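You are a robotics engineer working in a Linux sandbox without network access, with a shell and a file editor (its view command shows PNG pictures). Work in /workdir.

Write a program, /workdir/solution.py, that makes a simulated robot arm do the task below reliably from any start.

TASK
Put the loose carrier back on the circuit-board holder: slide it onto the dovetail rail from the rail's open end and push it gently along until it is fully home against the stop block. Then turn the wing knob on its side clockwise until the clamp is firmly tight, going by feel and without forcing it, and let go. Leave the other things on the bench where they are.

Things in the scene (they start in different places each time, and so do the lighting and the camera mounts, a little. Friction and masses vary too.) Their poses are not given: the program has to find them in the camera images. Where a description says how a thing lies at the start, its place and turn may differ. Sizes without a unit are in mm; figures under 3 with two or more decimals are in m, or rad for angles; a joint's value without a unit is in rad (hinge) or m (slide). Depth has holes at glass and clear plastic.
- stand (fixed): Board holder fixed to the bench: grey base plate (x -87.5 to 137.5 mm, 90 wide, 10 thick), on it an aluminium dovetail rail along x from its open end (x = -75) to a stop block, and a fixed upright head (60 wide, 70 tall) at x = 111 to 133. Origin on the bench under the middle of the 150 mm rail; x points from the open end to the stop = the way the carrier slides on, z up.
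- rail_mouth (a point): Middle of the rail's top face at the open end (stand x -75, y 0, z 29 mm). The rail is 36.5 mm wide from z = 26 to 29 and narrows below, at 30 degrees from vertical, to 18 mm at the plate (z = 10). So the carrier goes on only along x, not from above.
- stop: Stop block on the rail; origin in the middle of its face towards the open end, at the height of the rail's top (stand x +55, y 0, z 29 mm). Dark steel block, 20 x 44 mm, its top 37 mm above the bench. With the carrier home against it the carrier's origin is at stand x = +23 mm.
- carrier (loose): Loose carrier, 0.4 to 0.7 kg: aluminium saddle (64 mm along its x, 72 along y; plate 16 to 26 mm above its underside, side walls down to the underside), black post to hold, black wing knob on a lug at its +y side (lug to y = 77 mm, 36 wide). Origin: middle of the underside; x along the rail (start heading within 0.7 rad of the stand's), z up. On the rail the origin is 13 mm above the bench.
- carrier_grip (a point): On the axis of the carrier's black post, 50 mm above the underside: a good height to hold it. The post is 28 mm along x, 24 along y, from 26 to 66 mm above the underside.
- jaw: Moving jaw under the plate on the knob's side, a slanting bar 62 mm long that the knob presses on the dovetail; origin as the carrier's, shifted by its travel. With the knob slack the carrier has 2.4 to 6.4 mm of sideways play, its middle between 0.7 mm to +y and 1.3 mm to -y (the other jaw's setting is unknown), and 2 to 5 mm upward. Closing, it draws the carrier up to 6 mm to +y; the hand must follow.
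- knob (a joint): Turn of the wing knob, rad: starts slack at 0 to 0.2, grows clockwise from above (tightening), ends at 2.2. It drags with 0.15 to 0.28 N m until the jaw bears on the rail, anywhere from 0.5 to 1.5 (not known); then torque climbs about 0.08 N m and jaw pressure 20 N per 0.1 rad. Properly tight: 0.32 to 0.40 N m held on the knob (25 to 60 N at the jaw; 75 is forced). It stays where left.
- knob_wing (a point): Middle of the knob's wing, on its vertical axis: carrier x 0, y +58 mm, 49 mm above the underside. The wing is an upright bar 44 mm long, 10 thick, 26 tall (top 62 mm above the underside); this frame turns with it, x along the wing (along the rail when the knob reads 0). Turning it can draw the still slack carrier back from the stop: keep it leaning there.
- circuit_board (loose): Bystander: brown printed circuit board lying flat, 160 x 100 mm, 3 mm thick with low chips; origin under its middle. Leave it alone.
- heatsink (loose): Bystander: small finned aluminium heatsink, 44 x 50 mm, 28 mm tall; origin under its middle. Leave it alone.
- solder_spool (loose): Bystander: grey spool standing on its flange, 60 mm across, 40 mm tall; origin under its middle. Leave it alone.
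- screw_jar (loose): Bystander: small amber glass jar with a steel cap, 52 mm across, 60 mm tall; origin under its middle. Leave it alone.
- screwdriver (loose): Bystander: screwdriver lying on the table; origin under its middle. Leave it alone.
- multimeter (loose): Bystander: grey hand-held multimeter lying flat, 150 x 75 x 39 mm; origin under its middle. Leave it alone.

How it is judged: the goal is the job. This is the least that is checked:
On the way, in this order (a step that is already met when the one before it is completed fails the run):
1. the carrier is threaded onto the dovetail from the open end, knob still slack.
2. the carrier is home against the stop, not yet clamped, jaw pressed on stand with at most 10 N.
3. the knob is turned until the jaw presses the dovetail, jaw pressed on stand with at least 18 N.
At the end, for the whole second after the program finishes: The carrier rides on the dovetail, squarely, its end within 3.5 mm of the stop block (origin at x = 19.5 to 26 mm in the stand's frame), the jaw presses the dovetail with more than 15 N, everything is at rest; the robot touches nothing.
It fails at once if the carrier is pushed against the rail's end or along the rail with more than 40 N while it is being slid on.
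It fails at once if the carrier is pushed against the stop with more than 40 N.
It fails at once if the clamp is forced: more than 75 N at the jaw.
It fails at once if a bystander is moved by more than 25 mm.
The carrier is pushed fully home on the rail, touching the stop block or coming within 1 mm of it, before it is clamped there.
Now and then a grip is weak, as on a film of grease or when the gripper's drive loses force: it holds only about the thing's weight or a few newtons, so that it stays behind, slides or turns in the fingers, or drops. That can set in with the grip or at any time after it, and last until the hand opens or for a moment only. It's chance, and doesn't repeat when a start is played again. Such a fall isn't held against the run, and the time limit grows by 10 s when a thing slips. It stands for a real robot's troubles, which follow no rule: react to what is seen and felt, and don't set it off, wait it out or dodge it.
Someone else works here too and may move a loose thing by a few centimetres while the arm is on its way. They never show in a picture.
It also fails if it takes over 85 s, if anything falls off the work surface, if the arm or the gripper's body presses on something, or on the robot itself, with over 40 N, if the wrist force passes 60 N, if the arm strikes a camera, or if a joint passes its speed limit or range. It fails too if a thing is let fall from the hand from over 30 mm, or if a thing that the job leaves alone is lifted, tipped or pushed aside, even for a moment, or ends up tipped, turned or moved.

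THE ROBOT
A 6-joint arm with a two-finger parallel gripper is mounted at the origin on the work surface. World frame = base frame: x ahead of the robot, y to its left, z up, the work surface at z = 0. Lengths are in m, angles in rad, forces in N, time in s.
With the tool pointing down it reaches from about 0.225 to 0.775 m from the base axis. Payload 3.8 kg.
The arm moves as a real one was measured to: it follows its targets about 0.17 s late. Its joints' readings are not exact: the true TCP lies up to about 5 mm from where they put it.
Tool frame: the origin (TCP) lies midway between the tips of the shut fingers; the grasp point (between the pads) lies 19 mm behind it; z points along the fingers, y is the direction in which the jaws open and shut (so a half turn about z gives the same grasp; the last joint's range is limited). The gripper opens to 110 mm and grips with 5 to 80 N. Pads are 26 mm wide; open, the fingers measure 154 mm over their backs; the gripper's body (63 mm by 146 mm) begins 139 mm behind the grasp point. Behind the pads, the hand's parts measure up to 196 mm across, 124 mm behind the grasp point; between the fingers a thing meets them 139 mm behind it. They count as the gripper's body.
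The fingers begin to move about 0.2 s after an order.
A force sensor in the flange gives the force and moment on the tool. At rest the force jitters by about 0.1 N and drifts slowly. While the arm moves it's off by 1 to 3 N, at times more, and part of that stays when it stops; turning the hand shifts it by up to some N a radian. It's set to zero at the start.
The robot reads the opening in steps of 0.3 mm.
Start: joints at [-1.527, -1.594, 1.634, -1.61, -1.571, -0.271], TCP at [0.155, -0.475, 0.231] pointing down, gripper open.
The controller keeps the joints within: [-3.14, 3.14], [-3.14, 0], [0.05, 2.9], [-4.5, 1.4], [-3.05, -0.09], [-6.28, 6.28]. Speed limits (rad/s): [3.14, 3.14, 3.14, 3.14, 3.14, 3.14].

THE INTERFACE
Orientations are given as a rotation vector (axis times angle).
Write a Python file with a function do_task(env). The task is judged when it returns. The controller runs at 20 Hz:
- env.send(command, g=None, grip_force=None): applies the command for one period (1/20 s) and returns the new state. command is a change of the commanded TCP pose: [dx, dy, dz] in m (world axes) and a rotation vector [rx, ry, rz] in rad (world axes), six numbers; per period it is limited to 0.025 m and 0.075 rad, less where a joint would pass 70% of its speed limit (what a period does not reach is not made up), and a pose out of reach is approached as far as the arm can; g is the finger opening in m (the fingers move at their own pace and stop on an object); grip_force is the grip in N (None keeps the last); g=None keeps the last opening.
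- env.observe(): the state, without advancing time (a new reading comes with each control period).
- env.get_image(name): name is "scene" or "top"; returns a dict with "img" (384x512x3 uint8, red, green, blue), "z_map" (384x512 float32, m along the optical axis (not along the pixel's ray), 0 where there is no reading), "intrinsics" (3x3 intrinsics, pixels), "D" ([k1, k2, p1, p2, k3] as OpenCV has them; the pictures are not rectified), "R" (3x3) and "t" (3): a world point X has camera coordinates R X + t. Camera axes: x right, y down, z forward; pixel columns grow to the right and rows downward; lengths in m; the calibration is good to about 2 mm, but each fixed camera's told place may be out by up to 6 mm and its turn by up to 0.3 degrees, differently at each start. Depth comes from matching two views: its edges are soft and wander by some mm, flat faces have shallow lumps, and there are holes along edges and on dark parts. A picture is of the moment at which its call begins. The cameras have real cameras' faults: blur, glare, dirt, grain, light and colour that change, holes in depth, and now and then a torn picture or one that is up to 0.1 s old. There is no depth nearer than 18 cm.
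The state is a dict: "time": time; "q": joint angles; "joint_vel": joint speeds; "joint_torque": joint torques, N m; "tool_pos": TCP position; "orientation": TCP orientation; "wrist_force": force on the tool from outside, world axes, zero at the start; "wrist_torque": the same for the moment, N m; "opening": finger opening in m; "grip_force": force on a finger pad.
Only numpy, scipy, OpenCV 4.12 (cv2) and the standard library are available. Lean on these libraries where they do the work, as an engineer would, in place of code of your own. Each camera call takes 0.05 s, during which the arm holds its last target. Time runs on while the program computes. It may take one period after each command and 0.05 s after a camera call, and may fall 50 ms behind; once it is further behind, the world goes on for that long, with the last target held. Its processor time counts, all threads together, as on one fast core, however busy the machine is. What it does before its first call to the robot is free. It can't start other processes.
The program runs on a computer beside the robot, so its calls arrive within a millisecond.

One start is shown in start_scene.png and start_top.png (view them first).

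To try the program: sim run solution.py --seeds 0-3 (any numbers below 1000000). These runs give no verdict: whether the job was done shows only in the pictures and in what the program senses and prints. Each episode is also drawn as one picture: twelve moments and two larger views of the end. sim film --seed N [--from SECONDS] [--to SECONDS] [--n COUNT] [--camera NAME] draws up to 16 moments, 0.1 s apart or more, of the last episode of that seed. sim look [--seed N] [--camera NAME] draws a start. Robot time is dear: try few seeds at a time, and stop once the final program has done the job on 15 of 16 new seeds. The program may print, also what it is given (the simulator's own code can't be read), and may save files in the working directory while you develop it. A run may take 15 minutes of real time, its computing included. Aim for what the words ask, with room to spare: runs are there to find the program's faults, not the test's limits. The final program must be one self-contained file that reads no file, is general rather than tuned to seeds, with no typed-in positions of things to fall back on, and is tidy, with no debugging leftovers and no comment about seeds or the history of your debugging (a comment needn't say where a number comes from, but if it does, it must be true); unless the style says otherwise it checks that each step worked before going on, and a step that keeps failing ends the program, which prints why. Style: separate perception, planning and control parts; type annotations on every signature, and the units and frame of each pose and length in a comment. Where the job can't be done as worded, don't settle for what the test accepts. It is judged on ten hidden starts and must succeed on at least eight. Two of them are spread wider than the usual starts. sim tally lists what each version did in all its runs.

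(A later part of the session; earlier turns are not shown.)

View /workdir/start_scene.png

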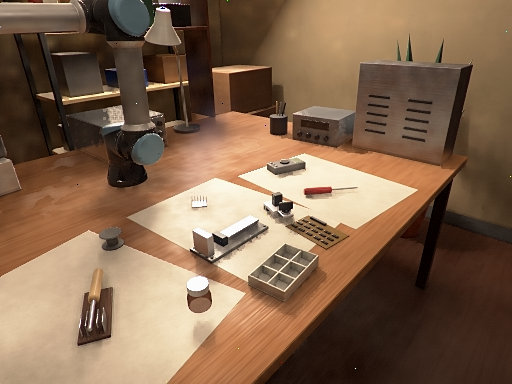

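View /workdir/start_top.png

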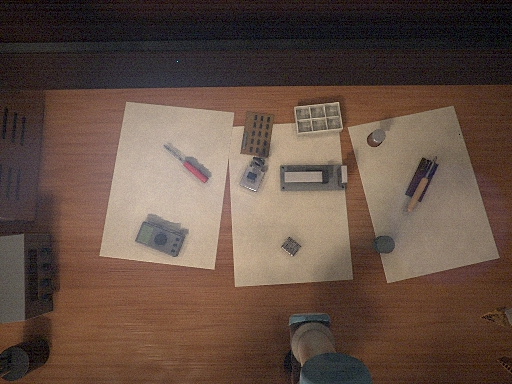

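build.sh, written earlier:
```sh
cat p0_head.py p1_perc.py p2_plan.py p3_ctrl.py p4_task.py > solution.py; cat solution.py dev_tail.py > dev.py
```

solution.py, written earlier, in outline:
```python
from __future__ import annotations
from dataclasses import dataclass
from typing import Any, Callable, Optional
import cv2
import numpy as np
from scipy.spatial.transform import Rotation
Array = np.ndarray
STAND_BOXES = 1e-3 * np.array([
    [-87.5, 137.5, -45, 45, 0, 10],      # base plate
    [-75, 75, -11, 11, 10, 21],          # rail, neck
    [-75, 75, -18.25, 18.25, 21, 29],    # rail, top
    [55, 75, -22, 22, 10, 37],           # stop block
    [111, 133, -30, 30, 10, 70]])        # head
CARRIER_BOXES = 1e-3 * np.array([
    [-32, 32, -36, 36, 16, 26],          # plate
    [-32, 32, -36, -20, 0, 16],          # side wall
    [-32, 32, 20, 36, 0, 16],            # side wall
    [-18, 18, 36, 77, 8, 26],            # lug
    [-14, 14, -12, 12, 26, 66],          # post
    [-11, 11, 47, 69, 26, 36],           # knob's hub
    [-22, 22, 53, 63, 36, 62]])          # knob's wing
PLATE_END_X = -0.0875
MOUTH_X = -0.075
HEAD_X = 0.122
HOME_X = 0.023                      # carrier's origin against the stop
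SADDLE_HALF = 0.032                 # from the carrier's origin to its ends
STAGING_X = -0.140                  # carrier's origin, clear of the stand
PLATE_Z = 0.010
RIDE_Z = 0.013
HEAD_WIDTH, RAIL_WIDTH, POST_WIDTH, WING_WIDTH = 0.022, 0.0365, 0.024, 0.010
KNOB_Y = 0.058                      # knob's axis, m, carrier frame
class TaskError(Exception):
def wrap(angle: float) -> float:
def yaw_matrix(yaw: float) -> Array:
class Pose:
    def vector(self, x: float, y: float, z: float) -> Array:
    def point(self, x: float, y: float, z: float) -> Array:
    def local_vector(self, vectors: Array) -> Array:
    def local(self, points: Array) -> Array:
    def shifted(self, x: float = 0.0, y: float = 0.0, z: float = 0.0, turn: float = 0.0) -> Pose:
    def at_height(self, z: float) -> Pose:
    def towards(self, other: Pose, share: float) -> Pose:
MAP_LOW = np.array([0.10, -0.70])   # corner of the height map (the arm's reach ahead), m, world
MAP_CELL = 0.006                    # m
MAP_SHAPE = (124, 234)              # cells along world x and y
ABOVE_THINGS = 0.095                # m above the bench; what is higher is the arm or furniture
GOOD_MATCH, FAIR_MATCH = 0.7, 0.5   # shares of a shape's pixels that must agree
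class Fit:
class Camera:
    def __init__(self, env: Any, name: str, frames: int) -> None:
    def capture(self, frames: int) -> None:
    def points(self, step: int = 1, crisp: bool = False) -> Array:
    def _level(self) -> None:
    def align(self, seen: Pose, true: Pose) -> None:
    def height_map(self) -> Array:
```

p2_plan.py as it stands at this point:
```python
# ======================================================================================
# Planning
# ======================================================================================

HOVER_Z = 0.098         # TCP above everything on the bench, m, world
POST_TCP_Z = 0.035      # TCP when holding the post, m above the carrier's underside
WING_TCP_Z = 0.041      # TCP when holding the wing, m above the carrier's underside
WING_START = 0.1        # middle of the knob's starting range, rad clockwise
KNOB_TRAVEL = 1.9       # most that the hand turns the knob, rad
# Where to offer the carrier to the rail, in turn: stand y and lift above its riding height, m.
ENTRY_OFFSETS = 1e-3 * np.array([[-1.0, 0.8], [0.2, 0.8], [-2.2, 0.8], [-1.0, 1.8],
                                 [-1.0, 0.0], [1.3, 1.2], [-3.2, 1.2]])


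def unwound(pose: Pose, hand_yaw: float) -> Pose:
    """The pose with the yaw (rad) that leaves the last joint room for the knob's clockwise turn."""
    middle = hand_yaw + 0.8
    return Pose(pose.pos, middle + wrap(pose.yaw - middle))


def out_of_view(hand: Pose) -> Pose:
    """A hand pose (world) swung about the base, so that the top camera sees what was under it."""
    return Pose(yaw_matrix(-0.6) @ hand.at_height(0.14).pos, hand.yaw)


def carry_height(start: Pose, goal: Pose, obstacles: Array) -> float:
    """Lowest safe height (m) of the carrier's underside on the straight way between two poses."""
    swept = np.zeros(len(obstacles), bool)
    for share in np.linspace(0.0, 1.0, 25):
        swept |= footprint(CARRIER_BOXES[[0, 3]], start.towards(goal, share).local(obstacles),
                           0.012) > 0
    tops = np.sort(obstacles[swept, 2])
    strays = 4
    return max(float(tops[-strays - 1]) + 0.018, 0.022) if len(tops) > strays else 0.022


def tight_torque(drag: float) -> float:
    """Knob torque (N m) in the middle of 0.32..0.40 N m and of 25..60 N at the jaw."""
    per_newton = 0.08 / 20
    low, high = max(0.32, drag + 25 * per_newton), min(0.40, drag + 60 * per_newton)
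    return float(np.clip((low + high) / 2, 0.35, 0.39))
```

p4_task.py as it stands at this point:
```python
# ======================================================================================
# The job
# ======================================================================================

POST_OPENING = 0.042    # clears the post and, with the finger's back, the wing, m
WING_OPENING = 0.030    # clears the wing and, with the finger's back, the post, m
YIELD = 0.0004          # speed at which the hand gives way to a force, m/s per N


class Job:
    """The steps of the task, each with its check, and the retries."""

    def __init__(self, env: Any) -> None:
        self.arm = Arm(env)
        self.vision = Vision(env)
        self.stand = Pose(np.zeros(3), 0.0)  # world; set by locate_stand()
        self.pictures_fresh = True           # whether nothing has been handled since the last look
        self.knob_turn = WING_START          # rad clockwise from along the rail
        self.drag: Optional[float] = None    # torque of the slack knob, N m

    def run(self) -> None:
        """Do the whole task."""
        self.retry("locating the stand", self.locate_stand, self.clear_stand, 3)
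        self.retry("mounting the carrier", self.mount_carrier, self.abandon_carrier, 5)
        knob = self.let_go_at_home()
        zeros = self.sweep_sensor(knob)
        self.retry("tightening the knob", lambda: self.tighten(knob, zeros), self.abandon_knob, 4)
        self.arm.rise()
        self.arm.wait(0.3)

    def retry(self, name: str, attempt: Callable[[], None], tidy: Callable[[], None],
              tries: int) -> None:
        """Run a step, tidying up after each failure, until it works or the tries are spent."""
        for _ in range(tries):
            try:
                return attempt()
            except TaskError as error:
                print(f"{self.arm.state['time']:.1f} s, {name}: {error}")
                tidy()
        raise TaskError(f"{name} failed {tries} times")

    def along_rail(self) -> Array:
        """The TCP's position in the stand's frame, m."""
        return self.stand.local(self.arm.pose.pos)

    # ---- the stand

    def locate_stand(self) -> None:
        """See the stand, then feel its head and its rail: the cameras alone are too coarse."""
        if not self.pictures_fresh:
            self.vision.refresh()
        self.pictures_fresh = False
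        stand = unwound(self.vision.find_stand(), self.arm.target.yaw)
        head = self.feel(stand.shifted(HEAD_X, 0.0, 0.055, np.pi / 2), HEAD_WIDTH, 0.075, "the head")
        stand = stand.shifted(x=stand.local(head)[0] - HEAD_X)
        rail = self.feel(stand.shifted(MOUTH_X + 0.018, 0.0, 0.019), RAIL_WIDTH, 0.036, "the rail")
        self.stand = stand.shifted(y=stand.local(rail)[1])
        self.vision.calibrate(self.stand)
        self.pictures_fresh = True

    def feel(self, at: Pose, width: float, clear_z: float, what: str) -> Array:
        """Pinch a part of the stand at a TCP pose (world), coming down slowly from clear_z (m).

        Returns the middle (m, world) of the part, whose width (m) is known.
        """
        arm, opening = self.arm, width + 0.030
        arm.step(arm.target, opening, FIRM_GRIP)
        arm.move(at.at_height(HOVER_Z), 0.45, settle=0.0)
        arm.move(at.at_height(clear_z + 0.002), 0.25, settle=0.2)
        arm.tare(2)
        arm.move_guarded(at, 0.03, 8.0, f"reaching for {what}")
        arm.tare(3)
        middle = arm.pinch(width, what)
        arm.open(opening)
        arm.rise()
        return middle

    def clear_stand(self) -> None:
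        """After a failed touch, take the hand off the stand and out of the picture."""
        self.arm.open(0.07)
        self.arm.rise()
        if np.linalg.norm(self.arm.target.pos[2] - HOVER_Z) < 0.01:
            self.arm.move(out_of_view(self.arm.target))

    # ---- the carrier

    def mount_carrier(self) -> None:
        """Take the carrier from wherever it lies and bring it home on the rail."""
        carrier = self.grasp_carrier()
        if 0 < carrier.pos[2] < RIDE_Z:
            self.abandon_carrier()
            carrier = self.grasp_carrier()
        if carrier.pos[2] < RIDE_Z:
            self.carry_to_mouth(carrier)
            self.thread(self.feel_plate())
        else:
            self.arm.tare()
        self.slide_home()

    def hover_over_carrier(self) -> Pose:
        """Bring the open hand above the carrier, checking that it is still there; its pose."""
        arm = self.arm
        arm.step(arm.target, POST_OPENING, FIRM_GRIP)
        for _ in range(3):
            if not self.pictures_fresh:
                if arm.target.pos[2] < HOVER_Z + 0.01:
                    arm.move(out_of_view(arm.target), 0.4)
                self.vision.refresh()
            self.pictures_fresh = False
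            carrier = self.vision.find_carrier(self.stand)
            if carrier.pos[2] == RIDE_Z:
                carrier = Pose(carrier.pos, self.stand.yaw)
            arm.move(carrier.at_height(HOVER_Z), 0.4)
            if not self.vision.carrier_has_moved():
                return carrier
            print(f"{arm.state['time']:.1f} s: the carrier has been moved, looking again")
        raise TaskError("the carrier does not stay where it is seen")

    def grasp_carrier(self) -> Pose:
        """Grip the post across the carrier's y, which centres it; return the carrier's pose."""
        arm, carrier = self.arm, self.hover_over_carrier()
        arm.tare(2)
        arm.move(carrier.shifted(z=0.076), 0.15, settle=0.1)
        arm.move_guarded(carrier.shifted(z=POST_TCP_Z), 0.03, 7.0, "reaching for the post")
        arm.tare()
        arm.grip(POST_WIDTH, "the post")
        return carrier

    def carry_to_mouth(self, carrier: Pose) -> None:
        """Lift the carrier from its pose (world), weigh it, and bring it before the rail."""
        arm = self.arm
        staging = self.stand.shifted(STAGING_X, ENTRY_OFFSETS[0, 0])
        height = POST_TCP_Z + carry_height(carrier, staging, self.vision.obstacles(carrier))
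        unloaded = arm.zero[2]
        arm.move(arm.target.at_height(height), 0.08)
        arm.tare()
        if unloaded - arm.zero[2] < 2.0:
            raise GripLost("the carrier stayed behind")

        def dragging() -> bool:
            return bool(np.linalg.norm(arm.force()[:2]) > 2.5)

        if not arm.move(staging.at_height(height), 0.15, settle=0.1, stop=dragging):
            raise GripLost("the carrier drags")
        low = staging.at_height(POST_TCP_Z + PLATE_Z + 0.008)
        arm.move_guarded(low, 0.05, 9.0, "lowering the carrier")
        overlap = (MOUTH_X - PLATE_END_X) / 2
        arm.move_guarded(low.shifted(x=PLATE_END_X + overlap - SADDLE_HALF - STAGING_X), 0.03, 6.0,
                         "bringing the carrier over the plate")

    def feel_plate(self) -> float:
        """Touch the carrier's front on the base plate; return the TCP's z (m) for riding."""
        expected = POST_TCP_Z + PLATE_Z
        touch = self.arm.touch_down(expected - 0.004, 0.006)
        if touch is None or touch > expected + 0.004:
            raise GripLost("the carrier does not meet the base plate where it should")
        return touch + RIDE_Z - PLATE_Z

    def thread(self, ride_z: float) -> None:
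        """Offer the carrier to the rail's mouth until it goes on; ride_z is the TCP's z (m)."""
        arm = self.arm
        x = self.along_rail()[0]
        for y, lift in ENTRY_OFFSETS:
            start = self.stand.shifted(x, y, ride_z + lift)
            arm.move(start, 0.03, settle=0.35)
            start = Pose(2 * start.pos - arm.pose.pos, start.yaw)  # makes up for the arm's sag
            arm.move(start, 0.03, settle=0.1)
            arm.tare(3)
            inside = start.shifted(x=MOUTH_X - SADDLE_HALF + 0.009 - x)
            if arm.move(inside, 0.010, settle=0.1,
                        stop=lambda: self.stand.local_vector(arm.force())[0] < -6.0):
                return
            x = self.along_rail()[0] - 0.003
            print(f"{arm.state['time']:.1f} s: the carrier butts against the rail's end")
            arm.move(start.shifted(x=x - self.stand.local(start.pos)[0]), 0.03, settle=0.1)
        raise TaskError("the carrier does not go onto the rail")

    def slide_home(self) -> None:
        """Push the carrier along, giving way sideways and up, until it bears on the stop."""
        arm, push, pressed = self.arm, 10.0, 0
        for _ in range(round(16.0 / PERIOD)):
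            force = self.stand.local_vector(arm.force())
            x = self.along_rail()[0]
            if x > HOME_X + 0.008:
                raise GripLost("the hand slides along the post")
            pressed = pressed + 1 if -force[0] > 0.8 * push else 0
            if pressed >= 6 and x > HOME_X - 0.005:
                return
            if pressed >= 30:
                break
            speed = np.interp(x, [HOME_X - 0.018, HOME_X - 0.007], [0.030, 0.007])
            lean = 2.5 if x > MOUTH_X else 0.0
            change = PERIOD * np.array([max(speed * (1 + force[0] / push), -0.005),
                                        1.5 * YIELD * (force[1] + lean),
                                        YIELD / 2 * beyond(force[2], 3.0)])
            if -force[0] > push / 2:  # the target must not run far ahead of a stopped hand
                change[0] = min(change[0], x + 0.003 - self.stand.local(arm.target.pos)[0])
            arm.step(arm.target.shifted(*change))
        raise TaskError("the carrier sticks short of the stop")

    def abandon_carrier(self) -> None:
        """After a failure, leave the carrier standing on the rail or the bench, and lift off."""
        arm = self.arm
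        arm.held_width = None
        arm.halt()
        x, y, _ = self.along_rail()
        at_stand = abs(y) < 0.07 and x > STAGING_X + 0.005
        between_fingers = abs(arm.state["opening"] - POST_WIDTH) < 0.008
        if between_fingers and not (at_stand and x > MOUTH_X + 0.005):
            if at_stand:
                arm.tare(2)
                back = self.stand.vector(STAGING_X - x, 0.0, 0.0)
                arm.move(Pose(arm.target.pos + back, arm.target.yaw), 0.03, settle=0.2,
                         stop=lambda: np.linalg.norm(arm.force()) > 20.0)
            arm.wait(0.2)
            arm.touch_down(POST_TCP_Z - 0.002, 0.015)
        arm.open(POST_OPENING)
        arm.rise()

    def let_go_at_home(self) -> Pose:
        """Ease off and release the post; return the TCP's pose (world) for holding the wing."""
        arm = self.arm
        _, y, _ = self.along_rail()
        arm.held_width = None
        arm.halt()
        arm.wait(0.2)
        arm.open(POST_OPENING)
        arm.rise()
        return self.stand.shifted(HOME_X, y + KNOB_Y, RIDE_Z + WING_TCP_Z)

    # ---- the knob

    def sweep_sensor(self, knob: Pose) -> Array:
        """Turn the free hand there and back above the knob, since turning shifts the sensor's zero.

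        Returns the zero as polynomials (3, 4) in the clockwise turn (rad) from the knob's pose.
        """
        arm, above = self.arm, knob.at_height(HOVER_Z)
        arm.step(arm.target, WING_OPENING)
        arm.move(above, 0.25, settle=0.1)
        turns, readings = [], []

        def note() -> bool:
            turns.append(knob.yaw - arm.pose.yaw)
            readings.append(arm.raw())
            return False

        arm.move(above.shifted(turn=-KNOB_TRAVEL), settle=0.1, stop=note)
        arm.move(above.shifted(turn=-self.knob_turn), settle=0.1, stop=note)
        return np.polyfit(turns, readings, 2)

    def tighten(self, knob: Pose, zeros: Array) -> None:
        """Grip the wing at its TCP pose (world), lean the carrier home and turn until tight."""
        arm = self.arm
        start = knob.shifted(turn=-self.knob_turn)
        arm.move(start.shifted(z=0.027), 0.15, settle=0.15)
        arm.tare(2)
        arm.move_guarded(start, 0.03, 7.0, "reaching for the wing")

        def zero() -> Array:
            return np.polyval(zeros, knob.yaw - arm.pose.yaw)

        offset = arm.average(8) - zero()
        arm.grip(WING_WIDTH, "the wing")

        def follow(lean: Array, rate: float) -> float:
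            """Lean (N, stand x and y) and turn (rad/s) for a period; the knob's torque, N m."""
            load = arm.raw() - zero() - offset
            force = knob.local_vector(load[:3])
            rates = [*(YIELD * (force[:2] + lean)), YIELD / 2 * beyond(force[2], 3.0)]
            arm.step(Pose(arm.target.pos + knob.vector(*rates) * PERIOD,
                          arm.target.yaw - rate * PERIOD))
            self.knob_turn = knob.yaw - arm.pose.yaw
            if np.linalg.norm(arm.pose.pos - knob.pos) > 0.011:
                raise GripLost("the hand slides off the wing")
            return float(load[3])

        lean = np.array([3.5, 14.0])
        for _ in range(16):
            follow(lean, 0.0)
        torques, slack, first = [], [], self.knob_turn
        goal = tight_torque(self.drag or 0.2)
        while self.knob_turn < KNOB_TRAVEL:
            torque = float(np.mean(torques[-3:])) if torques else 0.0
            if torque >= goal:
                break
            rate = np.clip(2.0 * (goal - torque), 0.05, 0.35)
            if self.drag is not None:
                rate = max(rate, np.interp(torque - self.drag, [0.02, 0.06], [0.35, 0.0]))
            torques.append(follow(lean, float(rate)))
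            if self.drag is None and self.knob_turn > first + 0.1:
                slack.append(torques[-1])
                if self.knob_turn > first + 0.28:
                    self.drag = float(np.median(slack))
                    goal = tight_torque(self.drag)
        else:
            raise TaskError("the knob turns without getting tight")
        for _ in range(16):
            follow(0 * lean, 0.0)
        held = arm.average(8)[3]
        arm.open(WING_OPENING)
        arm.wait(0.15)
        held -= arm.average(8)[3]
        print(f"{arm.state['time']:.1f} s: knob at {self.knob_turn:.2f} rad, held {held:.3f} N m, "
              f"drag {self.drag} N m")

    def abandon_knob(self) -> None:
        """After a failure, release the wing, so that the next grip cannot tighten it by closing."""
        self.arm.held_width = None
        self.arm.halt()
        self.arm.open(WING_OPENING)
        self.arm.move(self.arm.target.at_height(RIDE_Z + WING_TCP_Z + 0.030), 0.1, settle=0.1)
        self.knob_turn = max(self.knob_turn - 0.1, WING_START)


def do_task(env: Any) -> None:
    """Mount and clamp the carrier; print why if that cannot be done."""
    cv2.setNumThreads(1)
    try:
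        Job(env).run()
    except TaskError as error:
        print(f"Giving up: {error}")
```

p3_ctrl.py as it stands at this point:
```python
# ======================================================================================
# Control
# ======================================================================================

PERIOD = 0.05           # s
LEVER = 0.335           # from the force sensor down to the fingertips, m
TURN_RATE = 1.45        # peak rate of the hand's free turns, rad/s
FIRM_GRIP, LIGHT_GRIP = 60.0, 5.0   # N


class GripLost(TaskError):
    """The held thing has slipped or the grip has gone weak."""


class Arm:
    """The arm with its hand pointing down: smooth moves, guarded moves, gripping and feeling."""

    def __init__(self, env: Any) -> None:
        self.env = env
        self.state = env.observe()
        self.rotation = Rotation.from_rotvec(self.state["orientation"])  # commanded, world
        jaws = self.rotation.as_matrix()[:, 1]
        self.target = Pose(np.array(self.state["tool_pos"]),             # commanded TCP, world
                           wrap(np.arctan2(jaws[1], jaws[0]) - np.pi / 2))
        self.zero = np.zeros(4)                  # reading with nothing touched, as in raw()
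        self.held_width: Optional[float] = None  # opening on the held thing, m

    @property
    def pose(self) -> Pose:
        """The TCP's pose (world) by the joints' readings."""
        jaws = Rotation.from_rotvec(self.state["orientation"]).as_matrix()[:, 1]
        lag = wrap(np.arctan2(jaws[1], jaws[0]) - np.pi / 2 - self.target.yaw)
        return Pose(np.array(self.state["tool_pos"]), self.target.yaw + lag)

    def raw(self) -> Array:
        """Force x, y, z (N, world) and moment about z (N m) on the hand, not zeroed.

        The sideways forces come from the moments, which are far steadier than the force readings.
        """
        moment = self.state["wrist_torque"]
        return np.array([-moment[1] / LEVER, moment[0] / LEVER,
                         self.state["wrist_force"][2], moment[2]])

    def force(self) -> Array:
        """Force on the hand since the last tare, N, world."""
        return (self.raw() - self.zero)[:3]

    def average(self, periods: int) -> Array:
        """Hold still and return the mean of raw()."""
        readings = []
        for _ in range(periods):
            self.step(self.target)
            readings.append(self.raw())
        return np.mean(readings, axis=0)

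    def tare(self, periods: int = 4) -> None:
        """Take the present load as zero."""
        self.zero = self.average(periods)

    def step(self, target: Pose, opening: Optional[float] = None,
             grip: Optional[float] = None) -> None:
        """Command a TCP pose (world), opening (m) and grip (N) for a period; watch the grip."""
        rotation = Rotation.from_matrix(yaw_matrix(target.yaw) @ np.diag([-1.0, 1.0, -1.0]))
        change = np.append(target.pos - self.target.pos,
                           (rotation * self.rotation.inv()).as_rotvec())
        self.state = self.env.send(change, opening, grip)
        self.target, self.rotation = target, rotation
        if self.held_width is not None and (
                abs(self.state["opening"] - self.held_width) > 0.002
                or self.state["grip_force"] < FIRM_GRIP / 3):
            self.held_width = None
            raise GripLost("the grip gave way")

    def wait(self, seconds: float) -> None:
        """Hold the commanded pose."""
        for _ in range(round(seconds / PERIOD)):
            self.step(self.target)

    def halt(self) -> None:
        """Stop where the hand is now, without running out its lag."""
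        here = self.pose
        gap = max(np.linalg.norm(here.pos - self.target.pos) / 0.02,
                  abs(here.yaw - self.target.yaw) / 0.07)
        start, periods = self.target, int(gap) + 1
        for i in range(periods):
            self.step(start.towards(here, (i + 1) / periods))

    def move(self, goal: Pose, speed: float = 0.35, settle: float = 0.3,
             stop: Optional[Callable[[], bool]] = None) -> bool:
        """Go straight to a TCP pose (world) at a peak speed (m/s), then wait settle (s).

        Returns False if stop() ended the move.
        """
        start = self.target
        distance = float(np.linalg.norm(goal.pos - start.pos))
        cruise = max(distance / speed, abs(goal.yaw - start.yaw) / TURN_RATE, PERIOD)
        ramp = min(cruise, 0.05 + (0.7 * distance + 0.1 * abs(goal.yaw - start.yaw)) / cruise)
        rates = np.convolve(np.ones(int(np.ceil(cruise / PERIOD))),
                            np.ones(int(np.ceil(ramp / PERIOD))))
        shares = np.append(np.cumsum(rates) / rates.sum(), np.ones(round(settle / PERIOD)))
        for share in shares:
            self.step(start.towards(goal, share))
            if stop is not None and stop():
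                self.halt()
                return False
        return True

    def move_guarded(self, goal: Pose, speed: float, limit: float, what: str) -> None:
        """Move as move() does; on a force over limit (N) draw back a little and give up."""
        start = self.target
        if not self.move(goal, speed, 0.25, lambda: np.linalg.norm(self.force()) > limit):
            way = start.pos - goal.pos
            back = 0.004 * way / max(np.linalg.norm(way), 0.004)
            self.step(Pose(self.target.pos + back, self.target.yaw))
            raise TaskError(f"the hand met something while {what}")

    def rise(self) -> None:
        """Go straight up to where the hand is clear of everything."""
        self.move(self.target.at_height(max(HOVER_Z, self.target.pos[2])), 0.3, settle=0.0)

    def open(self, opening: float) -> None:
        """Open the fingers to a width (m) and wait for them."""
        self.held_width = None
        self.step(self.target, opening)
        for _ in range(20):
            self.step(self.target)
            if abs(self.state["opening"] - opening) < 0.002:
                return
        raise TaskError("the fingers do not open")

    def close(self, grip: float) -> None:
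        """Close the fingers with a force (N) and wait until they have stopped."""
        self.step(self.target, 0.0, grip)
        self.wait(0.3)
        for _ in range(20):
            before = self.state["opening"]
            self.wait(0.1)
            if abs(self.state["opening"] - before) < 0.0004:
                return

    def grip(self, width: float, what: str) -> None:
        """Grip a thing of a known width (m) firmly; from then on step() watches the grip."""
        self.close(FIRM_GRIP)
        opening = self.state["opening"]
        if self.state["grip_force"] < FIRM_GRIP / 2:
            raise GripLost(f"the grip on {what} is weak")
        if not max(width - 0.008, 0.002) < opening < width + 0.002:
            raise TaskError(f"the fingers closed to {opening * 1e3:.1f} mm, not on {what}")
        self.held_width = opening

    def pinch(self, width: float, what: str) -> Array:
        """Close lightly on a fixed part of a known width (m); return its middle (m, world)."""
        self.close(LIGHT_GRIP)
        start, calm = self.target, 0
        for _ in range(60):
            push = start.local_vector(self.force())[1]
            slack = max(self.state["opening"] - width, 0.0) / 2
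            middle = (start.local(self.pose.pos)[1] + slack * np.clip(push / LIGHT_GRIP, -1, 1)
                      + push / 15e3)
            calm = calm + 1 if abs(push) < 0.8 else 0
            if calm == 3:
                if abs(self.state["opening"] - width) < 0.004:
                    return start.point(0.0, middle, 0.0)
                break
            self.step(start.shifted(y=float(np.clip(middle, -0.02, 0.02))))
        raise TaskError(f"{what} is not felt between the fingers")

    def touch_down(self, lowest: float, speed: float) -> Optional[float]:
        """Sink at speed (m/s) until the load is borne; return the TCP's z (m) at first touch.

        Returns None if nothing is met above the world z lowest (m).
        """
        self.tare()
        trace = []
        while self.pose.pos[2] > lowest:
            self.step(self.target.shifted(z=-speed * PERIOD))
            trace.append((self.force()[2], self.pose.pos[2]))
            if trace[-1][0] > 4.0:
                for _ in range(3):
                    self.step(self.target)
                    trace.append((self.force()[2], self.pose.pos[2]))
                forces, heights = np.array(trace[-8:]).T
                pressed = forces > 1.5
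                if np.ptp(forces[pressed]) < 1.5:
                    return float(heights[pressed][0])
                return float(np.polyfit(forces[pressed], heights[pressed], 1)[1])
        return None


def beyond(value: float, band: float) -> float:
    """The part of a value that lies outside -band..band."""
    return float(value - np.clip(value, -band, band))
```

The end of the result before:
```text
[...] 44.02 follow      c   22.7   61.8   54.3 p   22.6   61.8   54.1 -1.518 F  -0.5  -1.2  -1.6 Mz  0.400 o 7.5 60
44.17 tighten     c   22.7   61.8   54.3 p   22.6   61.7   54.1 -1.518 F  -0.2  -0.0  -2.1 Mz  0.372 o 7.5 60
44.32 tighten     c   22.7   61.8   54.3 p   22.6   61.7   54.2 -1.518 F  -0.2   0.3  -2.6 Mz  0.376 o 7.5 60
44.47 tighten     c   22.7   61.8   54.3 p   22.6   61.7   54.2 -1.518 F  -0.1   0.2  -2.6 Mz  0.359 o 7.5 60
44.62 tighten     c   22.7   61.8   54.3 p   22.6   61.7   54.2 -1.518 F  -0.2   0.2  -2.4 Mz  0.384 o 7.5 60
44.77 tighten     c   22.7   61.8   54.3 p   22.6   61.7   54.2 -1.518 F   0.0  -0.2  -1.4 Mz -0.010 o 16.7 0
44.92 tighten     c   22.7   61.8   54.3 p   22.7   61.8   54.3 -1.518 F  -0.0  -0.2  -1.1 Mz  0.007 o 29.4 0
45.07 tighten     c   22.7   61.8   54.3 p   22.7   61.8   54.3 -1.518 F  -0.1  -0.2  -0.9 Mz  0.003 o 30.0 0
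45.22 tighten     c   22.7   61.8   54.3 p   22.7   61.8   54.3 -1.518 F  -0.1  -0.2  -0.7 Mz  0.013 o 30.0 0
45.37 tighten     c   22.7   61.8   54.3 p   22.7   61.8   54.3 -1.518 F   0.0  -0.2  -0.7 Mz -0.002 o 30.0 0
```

```bash
cd /workdir; python3 - <<'E'
def sub(s,a,b):
    assert s.count(a)==1,a
    return s.replace(a,b)
s=open('p2_plan.py').read()
s=sub(s,"WING_TCP_Z = 0.041","WING_TCP_Z = 0.043")
s=sub(s,'''[[-1.0, 0.8], [0.2, 0.8], [-2.2, 0.8], [-1.0, 1.8],
                                 [-1.0, 0.0], [1.3, 1.2], [-3.2, 1.2]])''','''[[-1.0, 0.8], [0.3, 0.8], [-2.2, 0.8], [-1.0, 1.9], [-1.0, 0.0]])''')
s=sub(s,'''    per_newton = 0.08 / 20
    low, high = max(0.32, drag + 25 * per_newton), min(0.40, drag + 60 * per_newton)
    return float(np.clip((low + high) / 2, 0.35, 0.39))''','''    low = max(0.32, drag + 25 * TORQUE_PER_NEWTON)
    high = min(0.40, drag + 60 * TORQUE_PER_NEWTON)
    return float(np.clip((low + high) / 2, 0.35, 0.385))''')
s=sub(s,"# Where to offer","TORQUE_PER_RAD = 0.8    # climb of the knob's torque once the jaw bears, N m/rad\nTORQUE_PER_NEWTON = 0.004   # the same per newton at the jaw, N m/N\n# Where to offer")
open('p2_plan.py','w').write(s)

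s=open('p4_task.py').read()
s=sub(s,"[:2]) > 2.5)","[:2]) > 1.4)")
s=sub(s,'''        x = self.along_rail()[0]
        for y, lift''','''        x, hanging = self.along_rail()[0], arm.zero[2]
        for y, lift''')
s=sub(s,'''            arm.tare(3)
            inside''','''            arm.tare(3)
            if arm.zero[2] - hanging > 3.0:
                raise GripLost("the carrier has sunk in the fingers")
            inside''')
i=s.index("    def tighten("); j=s.index("    def abandon_knob")
s=s[:i]+'''    def tighten(self, knob: Pose, zeros: Array) -> None:
        """Grip the wing at its TCP pose (world), turn it until tight, and let go."""
        arm = self.arm
        start = knob.shifted(turn=-self.knob_turn)
        arm.move(start.shifted(z=0.025), 0.15, settle=0.15)
        arm.tare(2)
        arm.move_guarded(start, 0.03, 7.0, "reaching for the wing")
        drift = arm.average(8) - np.polyval(zeros, self.knob_turn)
        hold = KnobHold(arm, knob, zeros + np.outer([0, 0, 1], drift))
        arm.grip(WING_WIDTH, "the wing")
        try:
            goal = self.turn_until_bearing(hold)
            self.trim_torque(hold, goal)
        finally:
            self.knob_turn = hold.turn
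        held = arm.average(6)[3]
        arm.open(WING_OPENING)
        held -= arm.average(8)[3]
        if not 0.32 < held < 0.42:
            raise TaskError(f"the torque on the knob was {held:.2f} N m")
        print(f"Clamped: knob at {hold.turn:.2f} rad, held with {held:.3f} N m, "
              f"drag {self.drag or np.nan:.3f} N m")

    def turn_until_bearing(self, hold: KnobHold) -> float:
        """Turn, leaning the carrier home, until nearly tight; return the torque to end on, N m."""
        for _ in range(14):
            hold.follow(SEATING_LEAN, 0.0)
        first, torques, slack = hold.turn, [0.0], []
        while hold.turn < KNOB_TRAVEL:
            torque, goal = np.mean(torques[-3:]), tight_torque(self.drag or 0.2)
            if torque > goal - 0.01:
                return goal
            rate = np.clip(2.0 * (goal - torque), 0.08, 0.35)
            if self.drag is not None:
                rate = max(rate, np.interp(torque - self.drag, [0.025, 0.06], [0.35, 0.0]))
            torques.append(hold.follow(SEATING_LEAN, float(rate)))
            if self.drag is None and hold.turn > first + 0.08:
                slack.append(torques[-1])
                if hold.turn > first + 0.26:
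                    self.drag = float(np.median(slack))
        raise TaskError("the knob turns without getting tight")

    def trim_torque(self, hold: KnobHold, goal: float) -> None:
        """Stop leaning, which leaves a clean reading, and bring the torque up to goal (N m)."""
        upright = np.zeros(2)
        for _ in range(8):
            hold.follow(upright, 0.0)
        for _ in range(6):
            lack = goal - np.mean([hold.follow(upright, 0.0) for _ in range(8)])
            if lack < 0.008:
                return
            for rate in [min(lack / TORQUE_PER_RAD, 0.06) / (4 * PERIOD)] * 4 + [0.0] * 4:
                hold.follow(upright, rate)
        raise TaskError("the knob's torque does not climb")

'''+s[j:]
s=sub(s,"self.knob_turn - 0.1, WING_START","self.knob_turn - 0.15, WING_START")
s=sub(s,'''YIELD = 0.0004          # speed at which the hand gives way to a force, m/s per N
''','''# Lean on the knob (N, stand x and y). Along x it keeps the carrier at the stop. Along y it keeps it
# flat on the fixed jaw: else the knob's drag twists it in its play and spoils the torque reading.
SEATING_LEAN = np.array([3.5, 14.0])
''')
open('p4_task.py','w').write(s)

s=open('p3_ctrl.py').read()
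s=sub(s,"FIRM_GRIP, LIGHT","YIELD = 0.0004          # speed at which the hand gives way to a force, m/s per N\nFIRM_GRIP, LIGHT")
s+='''class KnobHold:
    """The hand on the wing: it turns, follows the carrier sideways and reads the knob's torque."""

    def __init__(self, arm: Arm, knob: Pose, zeros: Array) -> None:
        self.arm = arm
        self.knob = knob    # TCP on the knob's axis, with the stand's yaw, world
        self.zeros = zeros  # the sensor's zero, as polynomials (3, 4) in the turn

    @property
    def turn(self) -> float:
        """The hand's clockwise turn from along the rail, rad."""
        return self.knob.yaw - self.arm.pose.yaw

    def follow(self, lean: Array, rate: float) -> float:
        """Lean (N, stand x and y) and turn clockwise (rad/s) for a period; the torque, N m."""
        arm, hand = self.arm, self.arm.pose
        load = arm.raw() - np.polyval(self.zeros, self.turn)
        force = self.knob.local_vector(load[:3])
        speeds = [*(YIELD * (force[:2] + lean)), YIELD / 2 * beyond(force[2], 3.0)]
        arm.step(Pose(arm.target.pos + self.knob.vector(*speeds) * PERIOD,
                      arm.target.yaw - rate * PERIOD))
        axis = hand.local(self.knob.pos)
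        if np.linalg.norm(axis) > 0.008:
            raise GripLost("the hand slides on the wing")
        return float(load[3] - axis[0] * hand.local_vector(load[:3])[1])


'''
open('p3_ctrl.py','w').write(s)
E
cat > summ.py <<'E'
import pickle,sys,numpy as np
from solution import Pose
for f in sys.argv[1:]:
    log,p,y=pickle.load(open(f,'rb')); s=Pose(p,y); P=lambda l:(s.local(l['tool_pos'])*1e3).round(1)
    last=lambda t:[l for l in log if l['tag']==t][-1]
    try:
        sl=[l for l in log if l['tag'] in('slide_home','thread')]
        Fm=np.abs([s.local_vector(np.array([-l['wrist_torque'][1]/.335,l['wrist_torque'][0]/.335,l['wrist_force'][2]])-l['zero'][:3]) for l in sl if P(l)[0]<15]).max(0).round(1)
        print(f,'carrier',P(last('grasp_carrier')),'plate',P(last('feel_plate'))[2],'home',P(last('slide_home')),'knob',P(last('trim_torque')),'Fslide',Fm,'T',round(log[-1]['time'],1))
    except Exception as e: print(f,'incomplete',e)
E
sh build.sh; rm logs/*; sim run dev.py --seeds 3-8 | grep -v drawn; python3 summ.py logs/*
```

```text
seed 3: ran (51.8 s, 1.7 s of it while the program computed)
  peaks (forces smoothed over 0.04 s; joint_speed as a share of its limit): {'wrist_N': 16.33, 'joint_speed': 0.57}; upsets: ['carrier was moved 25 mm at 7.8 s']
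  printed:
    13.3 s: the carrier has been moved, looking again
    Clamped: knob at 1.45 rad, held with 0.403 N m, drag 0.268 N m
    logs/441_-7.pkl
seed 4: ran (46.17 s, 1.22 s of it while the program computed)
  peaks (forces smoothed over 0.04 s; joint_speed as a share of its limit): {'wrist_N': 15.89, 'joint_speed': 0.54}
  printed:
    Clamped: knob at 1.06 rad, held with 0.385 N m, drag 0.264 N m
    logs/623_4.pkl
seed 5: ran (45.6 s, 1.45 s of it while the program computed)
  peaks (forces smoothed over 0.04 s; joint_speed as a share of its limit): {'wrist_N': 15.5, 'joint_speed': 0.54}
  printed:
    Clamped: knob at 0.70 rad, held with 0.412 N m, drag 0.278 N m
    logs/613_-46.pkl
seed 6: ran (46.41 s, 1.11 s of it while the program computed)
  peaks (forces smoothed over 0.04 s; joint_speed as a share of its limit): {'wrist_N': 15.59, 'joint_speed': 0.56}
  printed:
    Clamped: knob at 1.42 rad, held with 0.393 N m, drag 0.225 N m
    logs/499_15.pkl
seed 7: ran (45.96 s, 0.36 s of it while the program computed)
  peaks (forces smoothed over 0.04 s; joint_speed as a share of its limit): {'wrist_N': 16.02, 'joint_speed': 0.56}
  printed:
    Clamped: knob at 1.13 rad, held with 0.379 N m, drag 0.251 N m
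    logs/495_64.pkl
seed 8: ran (65.54 s, 0.89 s of it while the program computed)
  peaks (forces smoothed over 0.04 s; joint_speed as a share of its limit): {'wrist_N': 15.4, 'joint_speed': 0.57}; upsets: ['carrier was moved 16 mm at 7.8 s']
  printed:
    12.2 s: the carrier has been moved, looking again
    25.7 s, mounting the carrier: the carrier does not meet the base plate where it should
    Clamped: knob at 1.19 rad, held with 0.386 N m, drag 0.269 N m
    logs/420_90.pkl
6 run
logs/420_90.pkl carrier [-146.3   -0.3   34.9] plate 44.6 home [24.6  2.4 48.7] knob [21.8 60.  56.1] Fslide [0.8 2.  9.4] T 64.2
logs/441_-7.pkl carrier [-334.2  -15.5   34.9] plate 44.7 home [26.5  4.1 48.7] knob [22.4 61.1 56.2] Fslide [ 1.   1.9 11.6] T 50.5
logs/495_64.pkl carrier [-271.1 -172.9   34.9] plate 44.6 home [26.7  2.4 48.7] knob [22.9 60.4 56.2] Fslide [ 0.7  2.1 10.2] T 44.7
logs/499_15.pkl carrier [-342.8  -31.    34.9] plate 44.8 home [25.4  3.9 48.8] knob [22.4 62.  56.2] Fslide [ 1.1  2.3 11.3] T 45.1
logs/613_-46.pkl carrier [-243.9 -106.7   35. ] plate 44.8 home [24.1  0.8 48.8] knob [21.6 58.9 56.1] Fslide [ 0.7  2.2 10.6] T 44.3
logs/623_4.pkl carrier [-219.8 -122.2   34.9] plate 44.8 home [23.   2.2 48.9] knob [23.1 59.9 56.3] Fslide [0.8 2.1 9.2] T 44.9
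```

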